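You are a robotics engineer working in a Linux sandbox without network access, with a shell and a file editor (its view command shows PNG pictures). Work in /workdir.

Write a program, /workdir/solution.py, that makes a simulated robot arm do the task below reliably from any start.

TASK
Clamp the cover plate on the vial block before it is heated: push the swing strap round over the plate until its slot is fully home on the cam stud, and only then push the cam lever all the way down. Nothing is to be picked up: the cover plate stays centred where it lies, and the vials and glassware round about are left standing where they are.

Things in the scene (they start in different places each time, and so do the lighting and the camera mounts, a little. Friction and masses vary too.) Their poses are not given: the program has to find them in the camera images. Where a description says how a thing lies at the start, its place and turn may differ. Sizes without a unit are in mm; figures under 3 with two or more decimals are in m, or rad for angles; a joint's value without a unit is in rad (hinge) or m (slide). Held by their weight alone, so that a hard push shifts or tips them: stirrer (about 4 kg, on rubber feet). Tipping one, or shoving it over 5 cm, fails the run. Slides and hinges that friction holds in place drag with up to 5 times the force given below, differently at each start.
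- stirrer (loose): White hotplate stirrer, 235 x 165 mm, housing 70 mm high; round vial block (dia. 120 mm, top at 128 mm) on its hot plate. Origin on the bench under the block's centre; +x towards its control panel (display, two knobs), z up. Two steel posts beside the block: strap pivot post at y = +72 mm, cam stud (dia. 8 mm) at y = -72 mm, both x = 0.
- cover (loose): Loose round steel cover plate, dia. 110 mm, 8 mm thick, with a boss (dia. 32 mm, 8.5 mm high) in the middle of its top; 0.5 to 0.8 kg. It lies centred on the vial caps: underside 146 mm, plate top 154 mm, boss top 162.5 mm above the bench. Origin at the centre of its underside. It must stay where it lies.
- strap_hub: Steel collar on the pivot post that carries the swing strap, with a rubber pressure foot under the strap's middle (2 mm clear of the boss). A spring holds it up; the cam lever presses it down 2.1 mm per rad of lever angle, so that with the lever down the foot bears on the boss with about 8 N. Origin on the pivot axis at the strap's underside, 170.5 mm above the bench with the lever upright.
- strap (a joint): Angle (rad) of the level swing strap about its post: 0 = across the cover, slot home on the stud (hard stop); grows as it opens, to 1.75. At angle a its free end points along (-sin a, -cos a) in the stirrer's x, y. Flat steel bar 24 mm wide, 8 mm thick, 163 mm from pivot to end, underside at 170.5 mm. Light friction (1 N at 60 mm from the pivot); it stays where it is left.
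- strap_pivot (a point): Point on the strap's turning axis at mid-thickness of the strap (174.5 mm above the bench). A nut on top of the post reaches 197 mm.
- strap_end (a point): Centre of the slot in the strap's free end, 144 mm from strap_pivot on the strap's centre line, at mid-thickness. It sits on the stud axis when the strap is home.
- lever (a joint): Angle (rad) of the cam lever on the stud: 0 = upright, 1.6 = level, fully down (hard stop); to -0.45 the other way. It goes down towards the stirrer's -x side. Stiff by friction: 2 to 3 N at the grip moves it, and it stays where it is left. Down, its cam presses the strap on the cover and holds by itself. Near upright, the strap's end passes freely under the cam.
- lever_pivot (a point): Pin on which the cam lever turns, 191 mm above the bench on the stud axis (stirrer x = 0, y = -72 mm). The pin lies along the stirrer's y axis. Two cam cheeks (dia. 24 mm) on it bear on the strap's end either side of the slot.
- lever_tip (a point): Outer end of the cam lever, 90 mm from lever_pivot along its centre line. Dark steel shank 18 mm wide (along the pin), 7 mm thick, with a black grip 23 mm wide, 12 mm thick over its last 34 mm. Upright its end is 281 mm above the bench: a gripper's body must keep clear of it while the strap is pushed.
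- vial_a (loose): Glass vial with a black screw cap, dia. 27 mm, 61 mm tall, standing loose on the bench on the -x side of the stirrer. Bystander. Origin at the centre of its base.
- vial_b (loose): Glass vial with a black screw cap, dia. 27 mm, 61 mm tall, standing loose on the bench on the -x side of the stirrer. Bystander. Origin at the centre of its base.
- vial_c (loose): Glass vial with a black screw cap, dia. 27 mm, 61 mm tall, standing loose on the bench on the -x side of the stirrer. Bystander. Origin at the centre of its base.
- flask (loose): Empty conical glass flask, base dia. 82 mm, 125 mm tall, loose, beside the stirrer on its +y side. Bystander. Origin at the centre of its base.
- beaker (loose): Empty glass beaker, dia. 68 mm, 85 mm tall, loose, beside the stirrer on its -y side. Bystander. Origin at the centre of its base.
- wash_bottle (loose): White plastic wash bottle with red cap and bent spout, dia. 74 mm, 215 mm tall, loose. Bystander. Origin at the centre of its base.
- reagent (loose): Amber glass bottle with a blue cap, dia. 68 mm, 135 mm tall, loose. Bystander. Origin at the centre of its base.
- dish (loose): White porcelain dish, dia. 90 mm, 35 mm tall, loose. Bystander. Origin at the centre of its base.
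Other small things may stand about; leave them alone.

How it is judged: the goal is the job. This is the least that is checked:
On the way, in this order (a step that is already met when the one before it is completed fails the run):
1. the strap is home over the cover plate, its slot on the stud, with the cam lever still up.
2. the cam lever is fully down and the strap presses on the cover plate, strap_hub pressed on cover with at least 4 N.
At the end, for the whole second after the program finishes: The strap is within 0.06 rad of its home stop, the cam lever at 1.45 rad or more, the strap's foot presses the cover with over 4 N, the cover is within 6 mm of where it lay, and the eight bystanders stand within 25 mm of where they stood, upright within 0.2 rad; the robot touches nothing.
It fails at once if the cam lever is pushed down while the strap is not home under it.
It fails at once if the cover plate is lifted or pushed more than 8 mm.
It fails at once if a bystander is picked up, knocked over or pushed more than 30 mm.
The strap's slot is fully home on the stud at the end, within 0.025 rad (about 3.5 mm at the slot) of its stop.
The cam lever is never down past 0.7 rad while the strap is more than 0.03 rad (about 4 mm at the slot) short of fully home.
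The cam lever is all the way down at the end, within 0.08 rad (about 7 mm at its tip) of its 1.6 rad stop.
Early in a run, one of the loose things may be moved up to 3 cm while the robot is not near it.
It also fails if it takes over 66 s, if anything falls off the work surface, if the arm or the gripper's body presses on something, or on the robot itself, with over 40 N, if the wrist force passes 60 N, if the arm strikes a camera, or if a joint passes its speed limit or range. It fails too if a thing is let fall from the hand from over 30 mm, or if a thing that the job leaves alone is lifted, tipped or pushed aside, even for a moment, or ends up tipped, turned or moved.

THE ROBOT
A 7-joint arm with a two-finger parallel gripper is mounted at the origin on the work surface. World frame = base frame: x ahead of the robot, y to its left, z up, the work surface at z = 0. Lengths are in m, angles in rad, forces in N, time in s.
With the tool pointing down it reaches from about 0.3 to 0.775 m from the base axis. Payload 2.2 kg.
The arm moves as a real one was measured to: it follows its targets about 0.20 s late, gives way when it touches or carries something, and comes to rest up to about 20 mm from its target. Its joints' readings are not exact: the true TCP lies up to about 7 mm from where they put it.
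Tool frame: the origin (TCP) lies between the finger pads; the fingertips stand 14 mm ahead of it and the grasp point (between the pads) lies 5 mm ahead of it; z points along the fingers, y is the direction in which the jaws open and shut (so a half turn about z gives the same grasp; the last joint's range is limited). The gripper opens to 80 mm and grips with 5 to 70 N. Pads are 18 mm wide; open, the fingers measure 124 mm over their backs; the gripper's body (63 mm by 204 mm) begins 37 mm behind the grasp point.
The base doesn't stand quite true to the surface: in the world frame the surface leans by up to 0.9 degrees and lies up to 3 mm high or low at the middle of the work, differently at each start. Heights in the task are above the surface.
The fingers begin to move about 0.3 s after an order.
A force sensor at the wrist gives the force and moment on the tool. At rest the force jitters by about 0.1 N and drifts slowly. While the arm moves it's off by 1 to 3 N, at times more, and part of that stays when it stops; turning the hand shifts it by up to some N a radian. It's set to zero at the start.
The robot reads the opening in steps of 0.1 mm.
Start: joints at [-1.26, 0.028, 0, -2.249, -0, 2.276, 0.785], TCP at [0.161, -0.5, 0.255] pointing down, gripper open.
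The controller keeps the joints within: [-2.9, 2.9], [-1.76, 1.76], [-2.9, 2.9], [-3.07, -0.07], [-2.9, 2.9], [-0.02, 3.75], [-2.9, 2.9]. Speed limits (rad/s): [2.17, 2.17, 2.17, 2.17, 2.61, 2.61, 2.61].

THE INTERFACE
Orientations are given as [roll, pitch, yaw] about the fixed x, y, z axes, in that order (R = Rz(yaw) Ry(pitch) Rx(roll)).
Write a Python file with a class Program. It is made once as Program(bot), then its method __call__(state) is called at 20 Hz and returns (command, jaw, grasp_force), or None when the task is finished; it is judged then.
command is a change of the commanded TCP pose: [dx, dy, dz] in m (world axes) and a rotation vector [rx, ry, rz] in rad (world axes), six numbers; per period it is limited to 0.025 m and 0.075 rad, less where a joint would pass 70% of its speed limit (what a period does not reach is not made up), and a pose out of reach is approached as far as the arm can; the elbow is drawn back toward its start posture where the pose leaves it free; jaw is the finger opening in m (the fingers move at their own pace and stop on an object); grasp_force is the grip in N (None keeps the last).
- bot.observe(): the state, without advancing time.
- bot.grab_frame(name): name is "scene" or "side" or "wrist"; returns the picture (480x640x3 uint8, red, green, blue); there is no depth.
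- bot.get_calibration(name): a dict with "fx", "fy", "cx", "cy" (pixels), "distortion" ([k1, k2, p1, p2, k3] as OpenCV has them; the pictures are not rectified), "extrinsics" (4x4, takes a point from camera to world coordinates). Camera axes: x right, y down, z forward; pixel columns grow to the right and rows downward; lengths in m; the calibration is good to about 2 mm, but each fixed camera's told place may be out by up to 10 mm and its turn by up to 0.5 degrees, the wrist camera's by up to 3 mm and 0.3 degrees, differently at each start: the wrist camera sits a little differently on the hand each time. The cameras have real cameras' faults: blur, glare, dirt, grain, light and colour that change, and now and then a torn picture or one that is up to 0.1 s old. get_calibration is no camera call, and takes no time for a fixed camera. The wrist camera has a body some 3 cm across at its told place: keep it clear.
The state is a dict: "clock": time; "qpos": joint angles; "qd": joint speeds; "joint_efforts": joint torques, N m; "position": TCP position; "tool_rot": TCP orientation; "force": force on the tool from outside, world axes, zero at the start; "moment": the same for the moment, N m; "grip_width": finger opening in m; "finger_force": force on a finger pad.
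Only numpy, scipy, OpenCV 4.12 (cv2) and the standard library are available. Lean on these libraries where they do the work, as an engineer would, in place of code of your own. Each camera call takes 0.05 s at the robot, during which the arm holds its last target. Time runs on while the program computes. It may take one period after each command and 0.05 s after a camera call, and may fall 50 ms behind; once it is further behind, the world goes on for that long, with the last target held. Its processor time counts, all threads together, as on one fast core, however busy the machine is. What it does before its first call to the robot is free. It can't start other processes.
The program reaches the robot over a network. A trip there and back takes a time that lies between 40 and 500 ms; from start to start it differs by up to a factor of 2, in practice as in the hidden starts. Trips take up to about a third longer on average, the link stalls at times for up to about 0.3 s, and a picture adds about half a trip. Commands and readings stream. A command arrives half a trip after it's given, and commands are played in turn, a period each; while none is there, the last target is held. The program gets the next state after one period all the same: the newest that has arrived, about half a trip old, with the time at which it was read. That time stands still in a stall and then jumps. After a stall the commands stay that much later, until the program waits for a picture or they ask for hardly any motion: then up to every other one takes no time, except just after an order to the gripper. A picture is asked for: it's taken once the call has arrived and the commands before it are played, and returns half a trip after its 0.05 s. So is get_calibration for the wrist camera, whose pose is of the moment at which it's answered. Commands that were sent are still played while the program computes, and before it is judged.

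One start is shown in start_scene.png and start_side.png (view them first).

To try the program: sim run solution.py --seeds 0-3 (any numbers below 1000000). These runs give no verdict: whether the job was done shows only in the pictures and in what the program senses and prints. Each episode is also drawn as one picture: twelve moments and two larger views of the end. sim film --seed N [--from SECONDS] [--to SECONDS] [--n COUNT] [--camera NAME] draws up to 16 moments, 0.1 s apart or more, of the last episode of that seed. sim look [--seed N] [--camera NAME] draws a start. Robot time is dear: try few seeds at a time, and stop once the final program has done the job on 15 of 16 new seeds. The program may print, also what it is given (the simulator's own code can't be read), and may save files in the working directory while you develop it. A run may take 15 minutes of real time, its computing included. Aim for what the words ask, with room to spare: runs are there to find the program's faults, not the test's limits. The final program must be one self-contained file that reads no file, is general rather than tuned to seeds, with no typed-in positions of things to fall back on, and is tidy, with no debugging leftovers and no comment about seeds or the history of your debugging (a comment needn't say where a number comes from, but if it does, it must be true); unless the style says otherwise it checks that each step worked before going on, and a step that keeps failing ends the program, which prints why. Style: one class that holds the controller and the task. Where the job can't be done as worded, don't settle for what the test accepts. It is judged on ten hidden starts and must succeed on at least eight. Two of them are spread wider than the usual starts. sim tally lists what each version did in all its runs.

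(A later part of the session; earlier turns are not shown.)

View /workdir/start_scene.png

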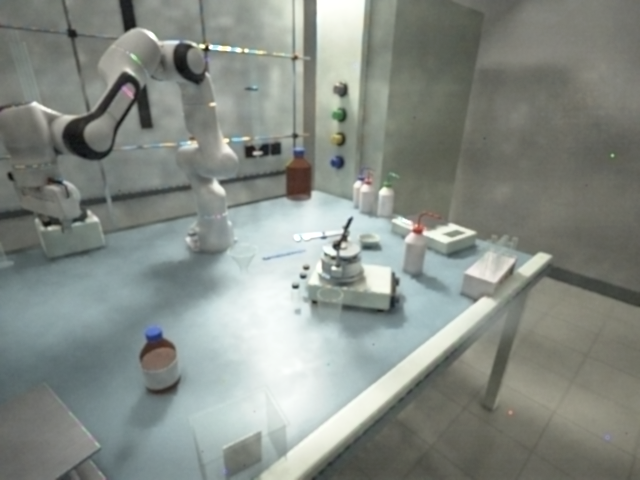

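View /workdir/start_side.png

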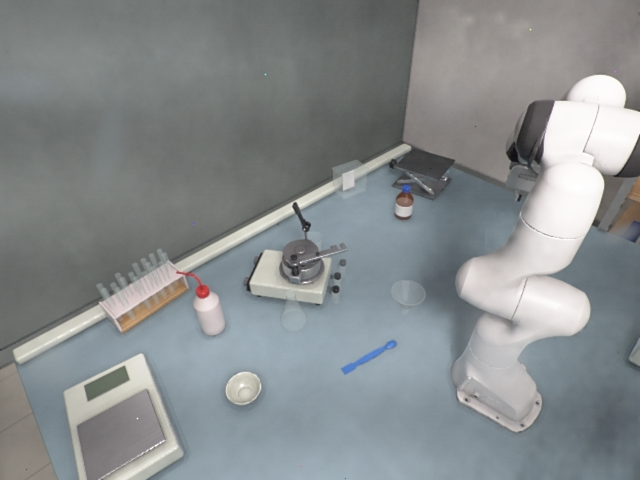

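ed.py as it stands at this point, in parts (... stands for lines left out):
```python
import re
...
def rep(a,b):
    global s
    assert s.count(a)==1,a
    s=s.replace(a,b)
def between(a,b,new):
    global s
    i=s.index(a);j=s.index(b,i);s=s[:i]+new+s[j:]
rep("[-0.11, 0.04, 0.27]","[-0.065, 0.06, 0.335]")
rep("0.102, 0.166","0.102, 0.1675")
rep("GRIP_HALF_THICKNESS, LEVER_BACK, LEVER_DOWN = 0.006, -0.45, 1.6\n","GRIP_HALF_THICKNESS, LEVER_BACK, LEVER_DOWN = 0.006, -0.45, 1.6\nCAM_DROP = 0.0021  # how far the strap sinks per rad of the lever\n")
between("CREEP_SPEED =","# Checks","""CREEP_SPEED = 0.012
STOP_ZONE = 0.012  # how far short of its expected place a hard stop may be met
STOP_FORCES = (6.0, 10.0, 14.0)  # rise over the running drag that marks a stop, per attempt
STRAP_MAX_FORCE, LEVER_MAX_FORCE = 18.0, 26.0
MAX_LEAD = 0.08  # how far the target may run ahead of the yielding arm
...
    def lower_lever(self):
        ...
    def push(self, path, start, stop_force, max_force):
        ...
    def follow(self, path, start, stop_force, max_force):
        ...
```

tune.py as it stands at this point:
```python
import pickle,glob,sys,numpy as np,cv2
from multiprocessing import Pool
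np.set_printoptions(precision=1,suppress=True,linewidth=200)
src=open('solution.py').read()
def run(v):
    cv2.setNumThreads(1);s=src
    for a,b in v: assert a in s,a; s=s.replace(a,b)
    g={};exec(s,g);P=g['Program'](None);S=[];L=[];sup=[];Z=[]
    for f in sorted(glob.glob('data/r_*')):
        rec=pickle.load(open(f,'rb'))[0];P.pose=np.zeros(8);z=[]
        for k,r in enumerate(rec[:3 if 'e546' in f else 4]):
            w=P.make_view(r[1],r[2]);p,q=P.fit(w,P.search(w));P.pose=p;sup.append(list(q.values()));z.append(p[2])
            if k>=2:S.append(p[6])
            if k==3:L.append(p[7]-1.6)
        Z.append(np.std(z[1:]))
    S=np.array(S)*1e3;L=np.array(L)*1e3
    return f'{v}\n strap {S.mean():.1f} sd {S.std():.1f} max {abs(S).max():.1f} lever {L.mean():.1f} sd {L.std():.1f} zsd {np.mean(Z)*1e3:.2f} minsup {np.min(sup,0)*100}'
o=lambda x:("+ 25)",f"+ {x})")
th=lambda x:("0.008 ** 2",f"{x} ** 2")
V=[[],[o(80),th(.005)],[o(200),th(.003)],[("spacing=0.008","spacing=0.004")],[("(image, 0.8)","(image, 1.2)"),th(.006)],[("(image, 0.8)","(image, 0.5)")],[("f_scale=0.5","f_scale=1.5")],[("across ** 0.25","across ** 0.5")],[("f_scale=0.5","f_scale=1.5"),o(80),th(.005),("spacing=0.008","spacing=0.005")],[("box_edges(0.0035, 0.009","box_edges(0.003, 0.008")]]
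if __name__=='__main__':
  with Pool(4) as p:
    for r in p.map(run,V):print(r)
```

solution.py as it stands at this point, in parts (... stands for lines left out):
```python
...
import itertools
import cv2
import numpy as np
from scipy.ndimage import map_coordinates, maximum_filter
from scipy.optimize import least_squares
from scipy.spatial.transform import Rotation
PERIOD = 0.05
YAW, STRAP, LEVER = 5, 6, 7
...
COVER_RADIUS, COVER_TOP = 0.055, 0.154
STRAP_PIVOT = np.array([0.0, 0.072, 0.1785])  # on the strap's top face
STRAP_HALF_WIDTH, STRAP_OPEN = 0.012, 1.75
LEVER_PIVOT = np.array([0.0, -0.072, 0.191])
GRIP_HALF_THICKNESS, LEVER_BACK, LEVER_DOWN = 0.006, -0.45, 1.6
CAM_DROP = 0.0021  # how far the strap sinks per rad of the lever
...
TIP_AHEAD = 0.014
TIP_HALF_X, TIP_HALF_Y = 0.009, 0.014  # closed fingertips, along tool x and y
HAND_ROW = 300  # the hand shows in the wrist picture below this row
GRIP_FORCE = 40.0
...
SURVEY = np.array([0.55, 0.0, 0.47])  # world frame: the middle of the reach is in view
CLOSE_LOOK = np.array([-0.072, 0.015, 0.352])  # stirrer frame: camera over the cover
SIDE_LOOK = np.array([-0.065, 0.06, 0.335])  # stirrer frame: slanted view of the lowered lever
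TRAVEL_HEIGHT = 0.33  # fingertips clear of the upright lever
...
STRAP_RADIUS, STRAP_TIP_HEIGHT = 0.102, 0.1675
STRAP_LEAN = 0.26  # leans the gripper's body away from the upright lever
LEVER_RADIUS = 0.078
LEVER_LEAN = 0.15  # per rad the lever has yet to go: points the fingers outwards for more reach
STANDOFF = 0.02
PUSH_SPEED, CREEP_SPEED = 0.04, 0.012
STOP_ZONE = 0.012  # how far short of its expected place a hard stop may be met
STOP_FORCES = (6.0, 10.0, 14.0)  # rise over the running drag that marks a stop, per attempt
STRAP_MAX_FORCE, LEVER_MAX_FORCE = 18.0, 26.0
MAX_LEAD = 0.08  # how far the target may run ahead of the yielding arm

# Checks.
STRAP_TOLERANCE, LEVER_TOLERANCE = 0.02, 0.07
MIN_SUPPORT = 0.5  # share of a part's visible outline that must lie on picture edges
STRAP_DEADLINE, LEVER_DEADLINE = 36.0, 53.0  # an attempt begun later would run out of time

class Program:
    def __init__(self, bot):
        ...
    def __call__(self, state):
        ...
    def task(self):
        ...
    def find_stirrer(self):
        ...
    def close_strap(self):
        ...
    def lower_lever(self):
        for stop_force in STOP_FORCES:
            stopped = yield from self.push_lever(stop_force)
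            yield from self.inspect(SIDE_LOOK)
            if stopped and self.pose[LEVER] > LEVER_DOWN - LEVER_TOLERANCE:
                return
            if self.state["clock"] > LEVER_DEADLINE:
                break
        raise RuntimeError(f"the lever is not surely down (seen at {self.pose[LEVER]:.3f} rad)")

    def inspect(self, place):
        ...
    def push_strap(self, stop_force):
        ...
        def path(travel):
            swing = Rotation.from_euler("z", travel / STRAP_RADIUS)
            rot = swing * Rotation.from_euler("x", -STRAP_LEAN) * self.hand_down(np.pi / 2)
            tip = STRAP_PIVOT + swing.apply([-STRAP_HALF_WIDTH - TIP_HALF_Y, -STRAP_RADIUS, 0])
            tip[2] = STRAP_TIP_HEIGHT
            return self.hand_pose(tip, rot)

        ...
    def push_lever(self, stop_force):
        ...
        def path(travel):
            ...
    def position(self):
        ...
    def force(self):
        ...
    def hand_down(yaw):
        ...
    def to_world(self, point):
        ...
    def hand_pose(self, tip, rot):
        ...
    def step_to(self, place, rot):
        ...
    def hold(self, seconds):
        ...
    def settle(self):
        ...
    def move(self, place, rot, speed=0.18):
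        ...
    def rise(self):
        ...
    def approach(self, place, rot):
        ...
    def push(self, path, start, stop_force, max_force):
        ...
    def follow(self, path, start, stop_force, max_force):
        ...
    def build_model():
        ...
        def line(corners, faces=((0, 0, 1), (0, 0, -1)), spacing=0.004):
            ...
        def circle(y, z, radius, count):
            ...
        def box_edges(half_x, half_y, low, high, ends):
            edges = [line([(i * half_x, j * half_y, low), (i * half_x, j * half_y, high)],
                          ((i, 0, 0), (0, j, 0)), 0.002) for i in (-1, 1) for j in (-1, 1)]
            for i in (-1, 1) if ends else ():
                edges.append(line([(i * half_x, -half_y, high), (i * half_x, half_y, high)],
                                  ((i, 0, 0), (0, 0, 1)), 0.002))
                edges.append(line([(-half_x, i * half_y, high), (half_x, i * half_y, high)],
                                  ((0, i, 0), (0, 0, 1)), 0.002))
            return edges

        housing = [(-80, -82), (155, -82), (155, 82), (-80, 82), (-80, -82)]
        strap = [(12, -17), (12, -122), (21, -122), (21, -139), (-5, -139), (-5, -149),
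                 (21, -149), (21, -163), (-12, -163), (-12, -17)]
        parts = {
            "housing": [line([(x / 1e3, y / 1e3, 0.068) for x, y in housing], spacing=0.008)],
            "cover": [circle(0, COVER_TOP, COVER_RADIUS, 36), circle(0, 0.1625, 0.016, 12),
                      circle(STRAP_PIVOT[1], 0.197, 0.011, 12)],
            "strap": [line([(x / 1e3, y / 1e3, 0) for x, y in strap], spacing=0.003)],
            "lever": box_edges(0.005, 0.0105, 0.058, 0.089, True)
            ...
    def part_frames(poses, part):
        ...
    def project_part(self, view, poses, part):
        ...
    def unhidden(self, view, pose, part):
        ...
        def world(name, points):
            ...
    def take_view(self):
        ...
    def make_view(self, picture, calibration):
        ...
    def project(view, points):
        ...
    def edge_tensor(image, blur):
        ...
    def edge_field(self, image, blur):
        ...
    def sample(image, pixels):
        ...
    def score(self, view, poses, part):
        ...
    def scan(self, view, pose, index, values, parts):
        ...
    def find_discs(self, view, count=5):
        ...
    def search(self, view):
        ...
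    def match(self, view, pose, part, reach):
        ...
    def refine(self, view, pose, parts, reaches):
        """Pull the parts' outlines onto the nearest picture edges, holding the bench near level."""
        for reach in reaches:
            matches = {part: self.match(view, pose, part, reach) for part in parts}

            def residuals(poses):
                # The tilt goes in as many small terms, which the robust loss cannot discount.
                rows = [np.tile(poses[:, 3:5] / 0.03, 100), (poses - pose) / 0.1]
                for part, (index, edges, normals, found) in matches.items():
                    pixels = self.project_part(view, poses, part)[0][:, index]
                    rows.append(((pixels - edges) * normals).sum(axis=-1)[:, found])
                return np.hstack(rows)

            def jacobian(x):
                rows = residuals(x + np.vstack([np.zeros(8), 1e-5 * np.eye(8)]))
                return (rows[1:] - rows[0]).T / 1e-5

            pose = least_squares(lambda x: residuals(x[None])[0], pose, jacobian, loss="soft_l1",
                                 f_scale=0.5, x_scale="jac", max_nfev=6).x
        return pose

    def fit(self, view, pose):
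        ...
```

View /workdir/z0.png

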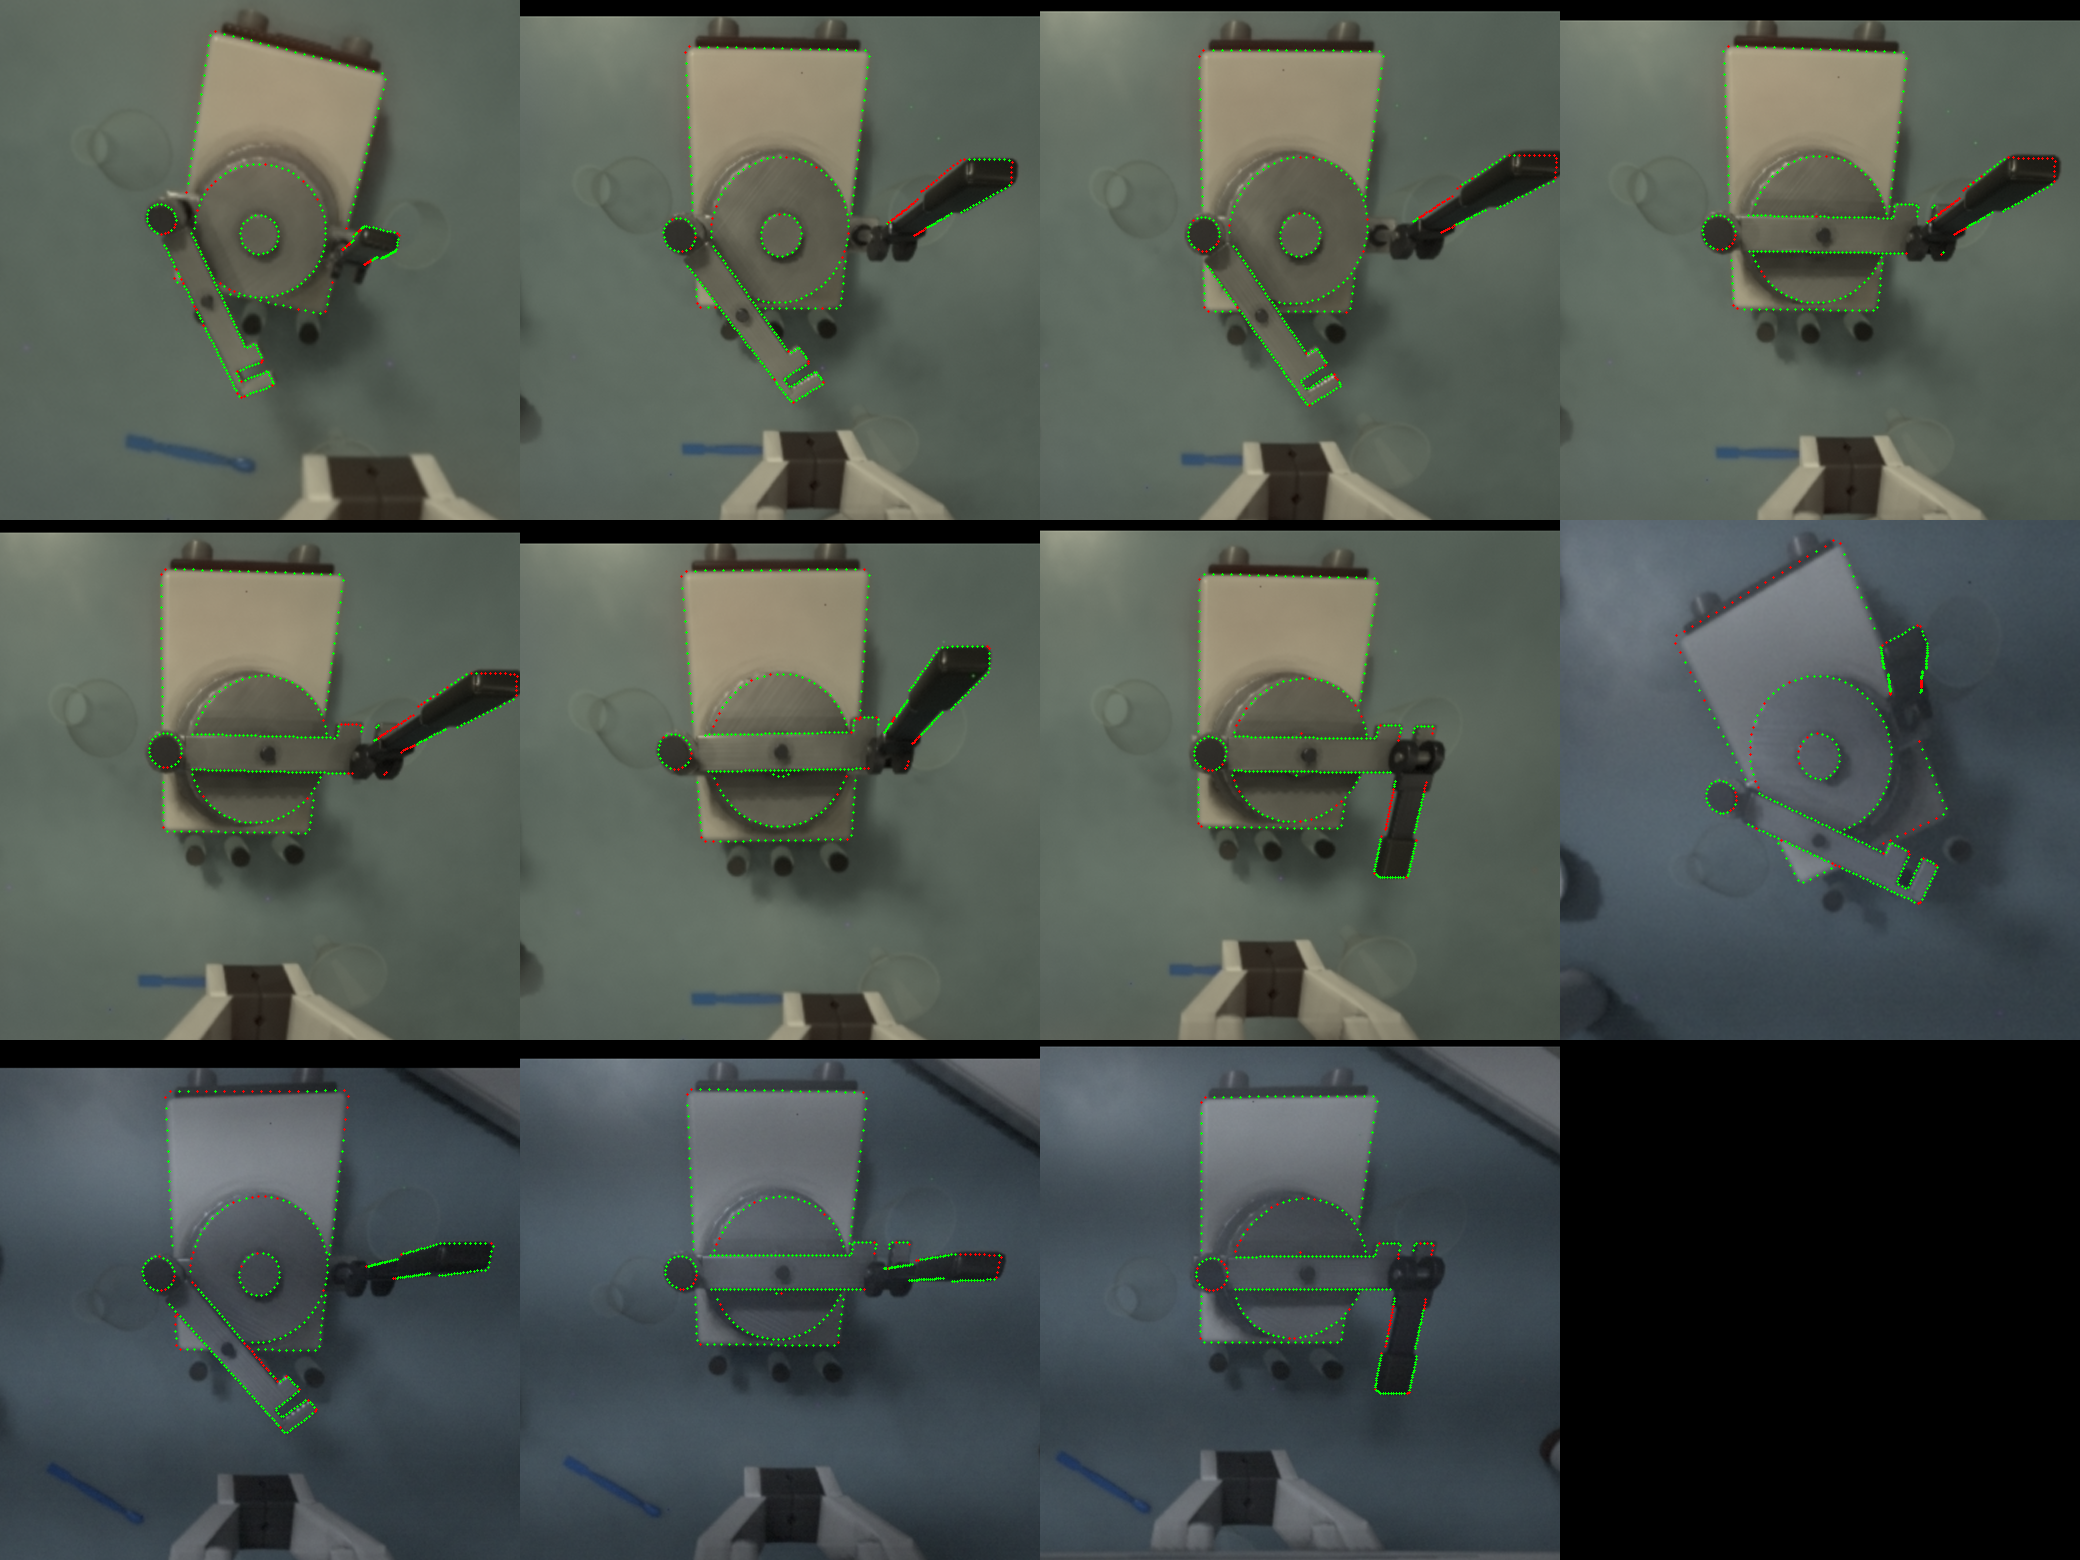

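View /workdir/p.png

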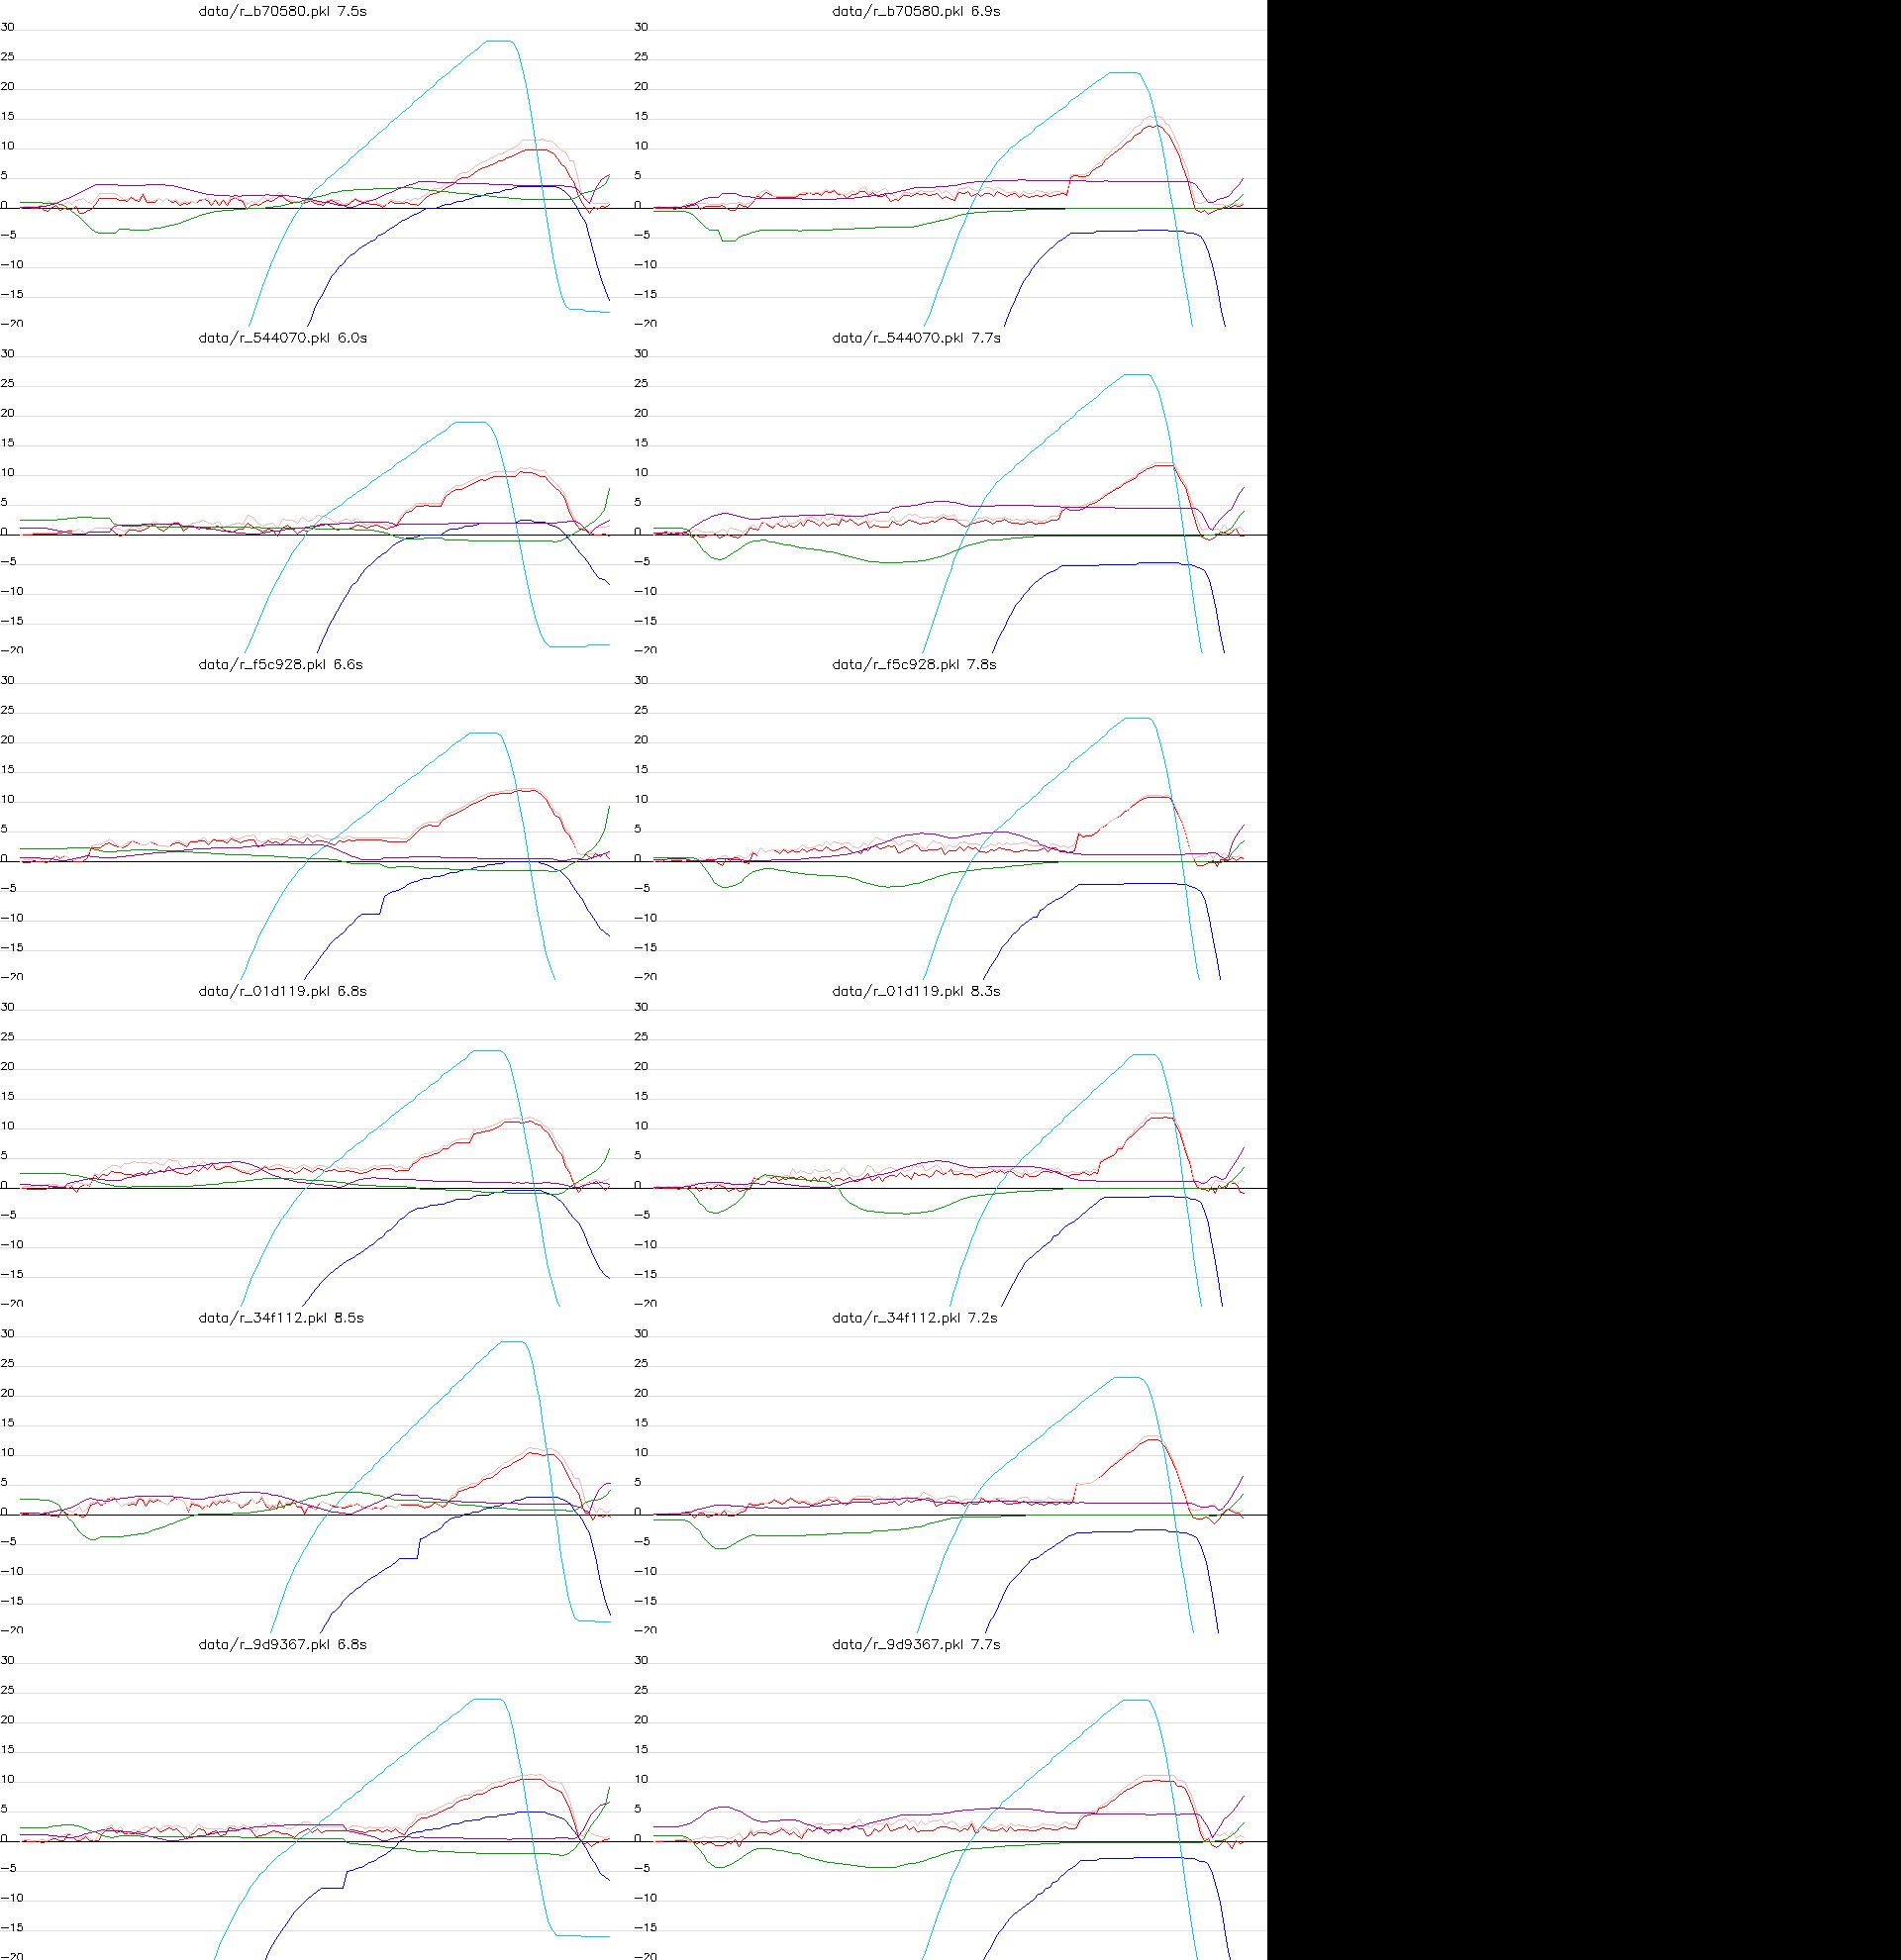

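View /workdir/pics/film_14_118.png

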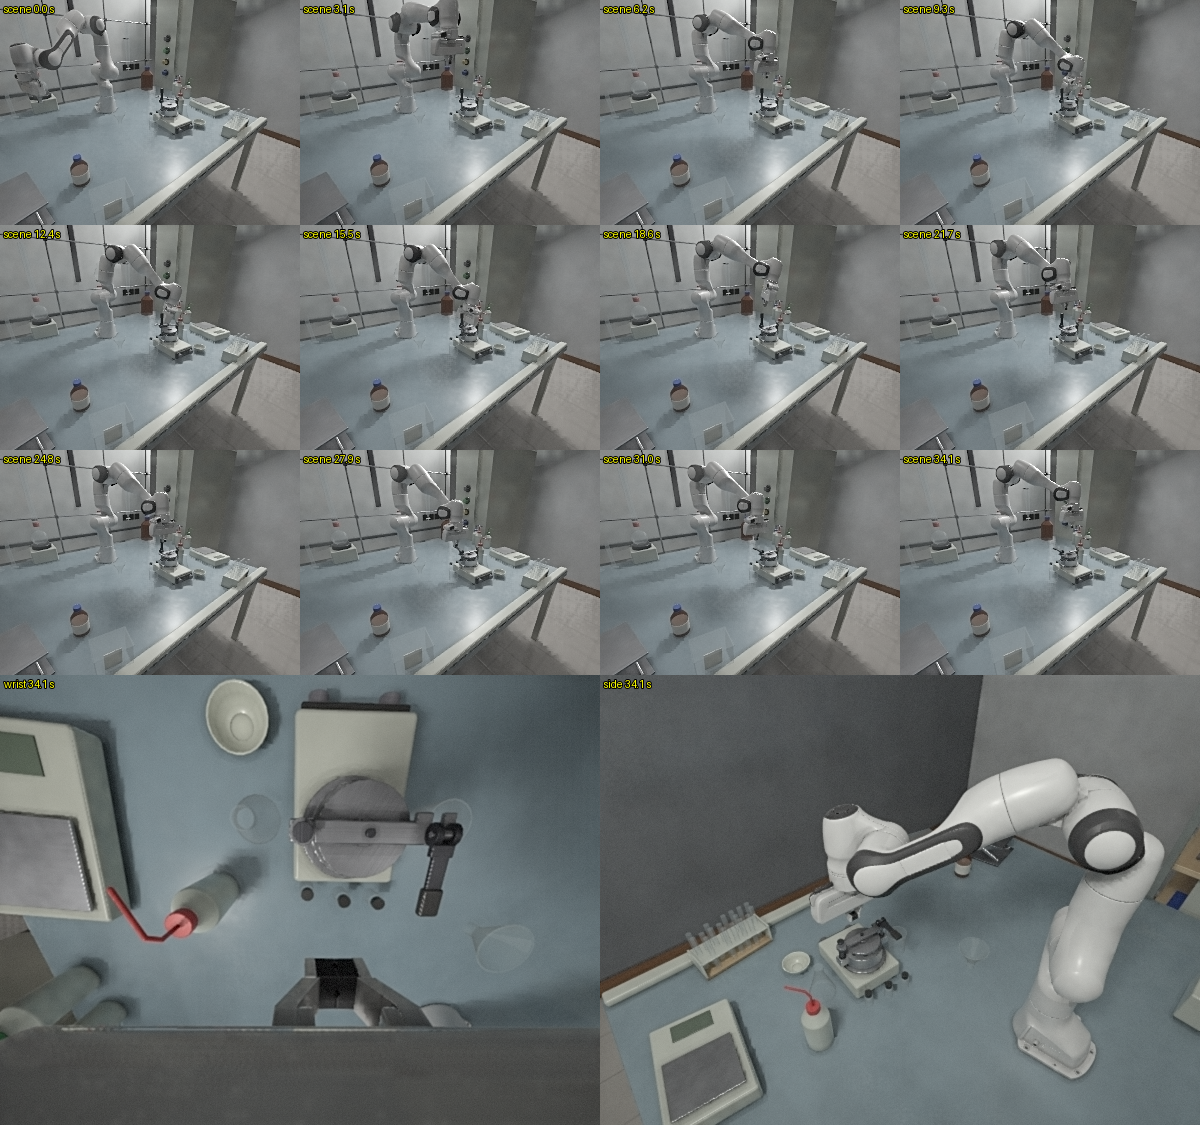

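```bash
cd /workdir; cat > clr.py <<'E'
import numpy as np, importlib, solution as S
from scipy.spatial.transform import Rotation as R
P=S.Program(None)
def grab(path,start,*a):
    P.path,P.start=path,start; return False; yield
P.push=grab
def boxd(pts,p,rot,c,h):
    q=abs(rot.inv().apply(pts-p)-c)-h; return (np.linalg.norm(np.maximum(q,0),axis=1)+np.minimum(q.max(1),0)).min()
g=lambda *a:np.stack(np.meshgrid(*a),-1).reshape(-1,3)
def lever(t):
    L=np.vstack([g([-.0035,.0035],[-.009,.009],np.arange(0,.056,.002)),g([-.006,.006],[-.0115,.0115],np.arange(.056,.0901,.002)),g([-.012,.012],[-.015,.015],[-.012,.012])])
    return R.from_euler('y',-t).apply(L)+S.LEVER_PIVOT
u=np.linspace(0,6.3,40);disc=lambda y,z,r:np.vstack([np.c_[k*r*np.cos(u),y+k*r*np.sin(u),u*0+z] for k in np.linspace(.1,1,8)])
body=([0,0,-.032-.045],[.0315,.102,.045]);cam=([.0695,-.018,-.078],[.016]*3);tips=([0,0,0],[.009,.014,.014])
P.pose[6]=1.75;list(P.push_strap(6));LV=np.vstack([lever(t) for t in np.arange(-.45,.3,.05)])
print('a  body-lever body-nut body-cover body-strap cam-nut tips-cover tips-boss  z of trailing corners')
for tr in np.linspace(P.start,0,14):
    p,r=P.path(tr);a=-tr/S.STRAP_RADIUS
    st=R.from_euler('z',-min(a,1.75)).apply(g([-.012,0,.021],np.arange(-.163,0,.005),[.005]))+S.STRAP_PIVOT
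    c=p+r.apply(g([-.0315,.0315],[-.102,.102],[-.032]));
    print(f'{a:.2f}',*(f'{1e3*x:7.1f}' for x in(boxd(LV,p,r,*body),boxd(disc(.072,.197,.012),p,r,*body),boxd(disc(0,.154,.055),p,r,*body),boxd(st,p,r,*body),boxd(disc(.072,.197,.012),p,r,*cam),boxd(disc(0,.154,.055),p,r,*tips),boxd(disc(0,.1625,.016),p,r,*tips))),np.round(c[np.argsort(-np.hypot(c[:,0],c[:,1]))[:2]]*1e3).tolist())
for t in(-.45,0,.2):
    P.pose[7]=t;list(P.push_lever(6));p,r=P.path(P.start);print(t,'start: body',boxd(lever(t),p,r,*body),'fingers',boxd(lever(t),p,r,[0,0,-.009],[.0105,.02,.023]))
E
python3 clr.py
cat > ed3.py <<'E'
exec(open('ed.py').read().split('rep("[-0.11')[0])
between("            swing = Rotation.from_euler(\"z\", travel","            tip[2]",'''            angle = -travel / STRAP_RADIUS
            # The hand squares up ahead of the strap, so that its leading end misses the lever.
            # While the strap is wide open, the trailing end is raised over the bystanders.
            turn = min(0.7 * angle ** 2, abs(angle))
            rot = (Rotation.from_euler("xyz", [-STRAP_LEAN, 0.15 * turn, -turn])
                   * self.hand_down(np.pi / 2))
            behind = [-STRAP_HALF_WIDTH - TIP_HALF_Y, -STRAP_RADIUS, 0]
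            tip = STRAP_PIVOT + Rotation.from_euler("z", -angle).apply(behind)
''')
open('solution.py','w').write(s)
E
python3 ed3.py; python3 clr.py
python3 - <<'E'
s=open('tune.py').read()
s=s.replace("rec[:3 if 'e546' in f else 4]","rec[:3 if 'e546' in f else 9]").replace("if k>=2:S.append(p[6])","if p[6]<.3:S.append(p[6])").replace("if k==3:L","if p[7]>1:L")
i=s.index('V=[');j=s.index('if __name__')
s=s[:i]+'''fs=lambda x:("f_scale=0.5",f"f_scale={x}")
sh=("box_edges(0.0035, 0.009","box_edges(0.003, 0.008")
r1=('"cover"), (5, 3))','"cover"), (6, 5, 3))');r2=('"strap"), (3, 2))','"strap"), (4, 3))');r3=("self.model, (3, 2))","self.model, (5, 3, 2))")
B=[sh,r1,r2,r3]
V=[[],[sh],B,B+[fs(1)],B+[fs(1.5)],B+[fs(1),o(60),th(.006)],B+[fs(1),("(image, 0.8)","(image, 0.6)")],B+[fs(1),("spacing=0.008","spacing=0.005")],B+[fs(1),("/ 0.03, 100","/ 0.05, 100")],B[1:]+[fs(1)],B+[fs(1),("0.005, 0.0105, 0.058, 0.089","0.0055, 0.011, 0.058, 0.0895")],B+[fs(1),("0.005, 0.0105, 0.058, 0.089","0.0045, 0.010, 0.058, 0.089")]]
'''+s[j:].replace("print(r)","print(r[-210:])")
open('tune.py','w').write(s)
E
OMP_NUM_THREADS=1 python3 tune.py
```

```text
a  body-lever body-nut body-cover body-strap cam-nut tips-cover tips-boss  z of trailing corners
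1.95    83.7    47.9    58.8    20.4    27.2    89.0   125.0 [[-65.0, 235.0, 220.0], [-9.0, 213.0, 204.0]]
1.80    72.3    47.9    54.0    20.4    27.2    82.4   118.8 [[-89.0, 224.0, 220.0], [-30.0, 210.0, 204.0]]
1.65    62.1    47.9    50.9    20.4    27.2    75.5   111.9 [[-111.0, 209.0, 220.0], [-50.0, 204.0, 204.0]]
1.50    54.1    47.9    49.9    20.4    27.2    67.5   104.2 [[-130.0, 191.0, 220.0], [-69.0, 195.0, 204.0]]
1.35    47.0    47.9    49.9    20.4    27.2    59.0    95.9 [[-146.0, 170.0, 220.0], [-87.0, 184.0, 204.0]]
1.20    37.1    47.9    49.9    20.4    27.2    50.1    86.9 [[-159.0, 147.0, 220.0], [-102.0, 169.0, 204.0]]
1.05    24.8    47.9    49.9    20.4    27.2    40.5    77.4 [[-168.0, 123.0, 220.0], [-116.0, 153.0, 204.0]]
0.90    10.1    47.9    49.9    20.4    27.2    31.0    67.4 [[-174.0, 97.0, 220.0], [-126.0, 135.0, 204.0]]
0.75    -1.2    47.9    49.9    20.4    27.2    21.9    57.1 [[-176.0, 71.0, 220.0], [-134.0, 115.0, 204.0]]
0.60    -4.2    47.9    49.9    20.4    27.2    13.7    46.4 [[-174.0, 45.0, 220.0], [-139.0, 95.0, 204.0]]
0.45    -3.8    47.9    49.9    20.4    27.2    11.2    35.8 [[-168.0, 19.0, 220.0], [-141.0, 74.0, 204.0]]
0.30     2.1    47.9    49.9    20.4    27.2    11.2    25.5 [[-158.0, -5.0, 220.0], [-140.0, 53.0, 204.0]]
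0.15    10.2    47.9    49.9    20.4    27.2    11.2    16.0 [[-145.0, -28.0, 220.0], [-135.0, 32.0, 204.0]]
-0.00    14.4    47.9    49.9    20.4    27.2    11.2     8.9 [[-128.0, -49.0, 220.0], [-128.0, 12.0, 204.0]]
-0.45 start: body 0.021252162580129408 fingers 0.02170679045905611
0 start: body 0.027521149613470953 fingers 0.018959679879323094
0.2 start: body 0.033800603328316664 fingers 0.018379002008323313
a  body-lever body-nut body-cover body-strap cam-nut tips-cover tips-boss  z of trailing corners
1.95    67.3    46.3    37.6     4.4    20.4    85.7   120.4 [[-72.0, 217.0, 247.0], [-14.0, 199.0, 232.0]]
1.80    51.5    46.4    30.5     8.0    20.8    79.7   114.2 [[-93.0, 207.0, 245.0], [-33.0, 197.0, 230.0]]
1.65    37.8    46.5    26.2     9.5    21.2    73.4   107.5 [[-112.0, 193.0, 243.0], [-51.0, 192.0, 228.0]]
1.50    29.4    46.6    26.2    10.4    21.6    66.0   100.2 [[-129.0, 177.0, 241.0], [-68.0, 185.0, 226.0]]
1.35    26.9    44.2    30.0    11.3    25.6    58.3    92.7 [[-150.0, 155.0, 238.0], [-92.0, 176.0, 223.0]]
1.20    21.9    39.6    34.2    12.2    35.4    49.7    85.4 [[-170.0, 127.0, 235.0], [-120.0, 162.0, 219.0]]
1.05    21.2    35.6    37.9    13.5    44.0    40.8    77.4 [[-183.0, 96.0, 231.0], [-142.0, 141.0, 215.0]]
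0.90    16.1    33.0    41.2    15.1    50.0    31.6    68.3 [[-188.0, 65.0, 228.0], [-157.0, 117.0, 212.0]]
0.75    17.6    32.0    43.8    16.5    53.1    22.1    58.4 [[-187.0, 35.0, 226.0], [-164.0, 92.0, 210.0]]
0.60    20.2    32.9    46.1    18.0    53.4    14.0    47.8 [[-180.0, 9.0, 224.0], [-166.0, 68.0, 208.0]]
0.45    22.5    35.4    47.8    19.0    50.8    11.4    36.8 [[-170.0, -13.0, 222.0], [-162.0, 47.0, 206.0]]
0.30    21.5    39.1    49.0    19.8    45.2    11.1    25.8 [[-157.0, -30.0, 221.0], [-154.0, 31.0, 205.0]]
0.15    18.2    43.6    49.7    20.2    36.8    11.2    15.7 [[-143.0, -42.0, 220.0], [-142.0, 19.0, 204.0]]
-0.00    14.4    47.9    49.9    20.4    27.2    11.2     8.9 [[-128.0, -49.0, 220.0], [-128.0, 12.0, 204.0]]
-0.45 start: body 0.021252162580129408 fingers 0.02170679045905611
0 start: body 0.027521149613470953 fingers 0.018959679879323094
0.2 start: body 0.033800603328316664 fingers 0.018379002008323313
[]
 strap -1.8 sd 6.1 max 16.3 lever -24.7 sd 9.1 zsd 0.57 minsup [56.8 71.1 76.3 45.8]
[('box_edges(0.0035, 0.009', 'box_edges(0.003, 0.008')]
 strap -2.0 sd 4.7 max 10.0 lever -17.9 sd 9.3 zsd 0.76 minsup [50.  68.2 75.3 62.7]
3))', '"cover"), (6, 5, 3))'), ('"strap"), (3, 2))', '"strap"), (4, 3))'), ('self.model, (3, 2))', 'self.model, (5, 3, 2))')]
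 strap -2.7 sd 4.7 max 10.6 lever -17.4 sd 9.0 zsd 0.58 minsup [81.  68.2 81.5 68.7]
, ('"strap"), (3, 2))', '"strap"), (4, 3))'), ('self.model, (3, 2))', 'self.model, (5, 3, 2))'), ('f_scale=0.5', 'f_scale=1')]
 strap -2.6 sd 4.5 max 9.6 lever -14.8 sd 8.3 zsd 0.63 minsup [86.  68.2 81.5 68.7]
('"strap"), (3, 2))', '"strap"), (4, 3))'), ('self.model, (3, 2))', 'self.model, (5, 3, 2))'), ('f_scale=0.5', 'f_scale=1.5')]
 strap -2.9 sd 4.5 max 8.8 lever -13.9 sd 7.6 zsd 0.51 minsup [86.  67.9 81.5 68.7]
f.model, (3, 2))', 'self.model, (5, 3, 2))'), ('f_scale=0.5', 'f_scale=1'), ('+ 25)', '+ 60)'), ('0.008 ** 2', '0.006 ** 2')]
 strap -3.0 sd 4.8 max 10.1 lever -15.4 sd 8.3 zsd 0.63 minsup [83.5 67.1 82.3 68.7]
 (4, 3))'), ('self.model, (3, 2))', 'self.model, (5, 3, 2))'), ('f_scale=0.5', 'f_scale=1'), ('(image, 0.8)', '(image, 0.6)')]
 strap -2.8 sd 4.1 max 8.9 lever -14.6 sd 8.2 zsd 0.54 minsup [86.2 72.9 84.6 68.7]
4, 3))'), ('self.model, (3, 2))', 'self.model, (5, 3, 2))'), ('f_scale=0.5', 'f_scale=1'), ('spacing=0.008', 'spacing=0.005')]
 strap -2.6 sd 3.6 max 8.0 lever -18.8 sd 7.1 zsd 0.59 minsup [88.9 69.4 80.8 68.7]
, (4, 3))'), ('self.model, (3, 2))', 'self.model, (5, 3, 2))'), ('f_scale=0.5', 'f_scale=1'), ('/ 0.03, 100', '/ 0.05, 100')]
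 strap -3.1 sd 4.7 max 11.3 lever -12.8 sd 7.2 zsd 0.62 minsup [72.2 73.5 80.  68.7]
('"strap"), (3, 2))', '"strap"), (4, 3))'), ('self.model, (3, 2))', 'self.model, (5, 3, 2))'), ('f_scale=0.5', 'f_scale=1')]
 strap -2.8 sd 5.1 max 12.7 lever -47.2 sd 79.4 zsd 0.48 minsup [85.  70.2 80.  41. ]
)', 'self.model, (5, 3, 2))'), ('f_scale=0.5', 'f_scale=1'), ('0.005, 0.0105, 0.058, 0.089', '0.0055, 0.011, 0.058, 0.0895')]
 strap -1.4 sd 4.2 max 7.4 lever -25.2 sd 13.3 zsd 0.49 minsup [86.2 69.4 80.8 57.5]
))', 'self.model, (5, 3, 2))'), ('f_scale=0.5', 'f_scale=1'), ('0.005, 0.0105, 0.058, 0.089', '0.0045, 0.010, 0.058, 0.089')]
 strap -2.9 sd 4.8 max 11.5 lever -16.7 sd 8.2 zsd 0.68 minsup [86.2 68.2 80.  53.7]
```

```bash
cd /workdir; cat > ed4.py <<'E'
exec(open('ed.py').read().split('rep("[-0.11')[0])
rep("box_edges(0.0035, 0.009","box_edges(0.003, 0.008")
rep('"cover"), (5, 3))','"cover"), (6, 5, 3))');rep('"strap"), (3, 2))','"strap"), (4, 3))');rep("self.model, (3, 2))","self.model, (5, 3, 2))")
rep("f_scale=0.5, ","");rep("spacing=0.008","spacing=0.005");rep("(image, 0.8)","(image, 0.7)")
rep('            "lever": box_edges','            # The lever\'s edges are rounded, so its outline lies a little inside its sizes.\n            "lever": box_edges')
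rep("MAX_LEAD = 0.08","MAX_LEAD = 0.1")
rep("""            yield from self.inspect(SIDE_LOOK)
""","""            yield from self.inspect(SIDE_LOOK)
            if abs(self.pose[STRAP]) > STRAP_TOLERANCE:
                raise RuntimeError(f"the strap has left home (seen at {self.pose[STRAP]:.3f} rad)")
""")
open('solution.py','w').write(s)
E
python3 ed4.py; cat > stress.py <<'E'
import pickle,glob,numpy as np,cv2,time
from multiprocessing import Pool
import solution as S
def run(f):
    cv2.setNumThreads(1);P=S.Program(None);rng=np.random.default_rng(0);out=[];prior=np.zeros(8)
    for k,r in enumerate(pickle.load(open(f,'rb'))[0][:3 if 'e546' in f else 9]):
        P.pose=prior;v=P.make_view(r[1],r[2]);t=time.process_time();p0,_=P.fit(v,P.search(v));t=time.process_time()-t
        if k==1:P.pose=prior+[.02,.02,0,0,0,0,0,0]
        im=r[1].astype('f4')
        for name,x in dict(noise=im+rng.normal(0,7,im.shape),blur=cv2.GaussianBlur(im,(0,0),1.5)+rng.normal(0,2,im.shape),dark=im*.45+rng.normal(0,3,im.shape),bright=im*2.2).items():
            v=P.make_view(np.clip(x,0,255).astype('u1'),r[2]);p,s=P.fit(v,P.search(v));d=abs(p-p0)
            ok=min(s.values())>=.5 if k else min(s['housing'],s['cover'])>=.5
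            bad=(d[:3].max()>.004 or d[6]>.02 or d[7]>.08) if k else d[:3].max()>.015 or d[5]>.1
            out.append((name,ok,bad,f,k,np.round(p-p0,3),np.round(list(s.values()),2),t))
        prior=p0
    return out
if __name__=='__main__':
    with Pool(4) as p: R=sum(p.map(run,glob.glob('data/r_*')),[])
    print(len(R),'fit time',np.mean([r[-1] for r in R]))
    for r in R:
        if not r[1] or r[2]:print(*r[:-1])
E
OMP_NUM_THREADS=1 python3 stress.py
cat solution.py wrap.txt > dev2.py; cat >> dev2.py <<'E'
B2=Program
class Program(B2):
    def follow(s,path,start,sf,mf):
        if sf==6.0:
            r=yield from super().follow(lambda t:path(t-0.025),start+0.025,-0.5,mf)
            return True,r[1]-0.025
        return (yield from super().follow(path,start,sf,mf))
E
sim run dev2.py --seeds 135
```

```text
184 fit time 0.5041722880217392
noise True True data/r_8ec37c.pkl 1 [-0.    -0.     0.    -0.     0.     0.001 -0.023  0.001] [0.97 0.81 0.75 0.89]
dark True True data/r_8ec37c.pkl 1 [-0.     0.    -0.     0.001  0.001  0.    -0.023  0.001] [0.95 0.8  0.78 0.94]
bright False False data/r_e54640.pkl 0 [-0.    -0.002 -0.003 -0.004 -0.002 -0.004 -1.128  0.019] [0.46 0.39 0.08 0.82]
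bright False True data/r_e54640.pkl 1 [-0.    -0.001 -0.001 -0.007 -0.001 -0.002 -0.075  0.003] [0.48 0.57 0.12 0.69]
bright False False data/r_e54640.pkl 2 [-0.    -0.     0.001 -0.004  0.     0.     0.003 -0.001] [0.42 0.41 0.57 0.8 ]
seed 135: ran (43.56 s, 1.62 s of it while the program computed)
  peaks (forces smoothed over 0.04 s; joint_speed as a share of its limit): {'wrist_N': 15.82, 'joint_speed': 0.4}
  printed:
    3.0 [ 0.6688  0.0695 -0.0081 -0.0097  0.0135  0.6917  1.3699 -0.1238] 0.92 0.91 0.94 0.81
    5.0 [ 0.6658  0.0704 -0.0076 -0.0096  0.0224  0.6985  1.3551 -0.0916] 0.89 0.87 0.90 0.92
    13.2 push (True, np.float64(-0.011223920536914483)) end travel mm -7.5 dF [-1.0587  1.1224  0.3948]
    16.8 [ 0.6661  0.0701 -0.008  -0.0098  0.0193  0.7053  0.3141 -0.0933] 0.92 0.67 0.96 0.88
    27.1 push (True, np.float64(0.006958071295624493)) end travel mm 7.2 dF [-14.6979  -2.2306   3.9108]
    31.2 [ 0.6662  0.0705 -0.0091 -0.0056  0.0173  0.7071 -0.0144 -0.0975] 0.96 0.70 0.92 0.86
    39.3 push (True, np.float64(-0.011357345536806535)) end travel mm -8.6 dF [2.0418 0.9511 1.1767]
    41.7 [ 0.665   0.0702 -0.0067 -0.0052  0.0148  0.7015 -0.0279  1.2593] 0.87 0.57 0.77 0.90
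    Stopped at 41.7 s: the strap has left home (seen at -0.028 rad)
    saved 2fb5a4
seed 135 drawn, picture: /workdir/pics/film_15_135.png
1 run
```

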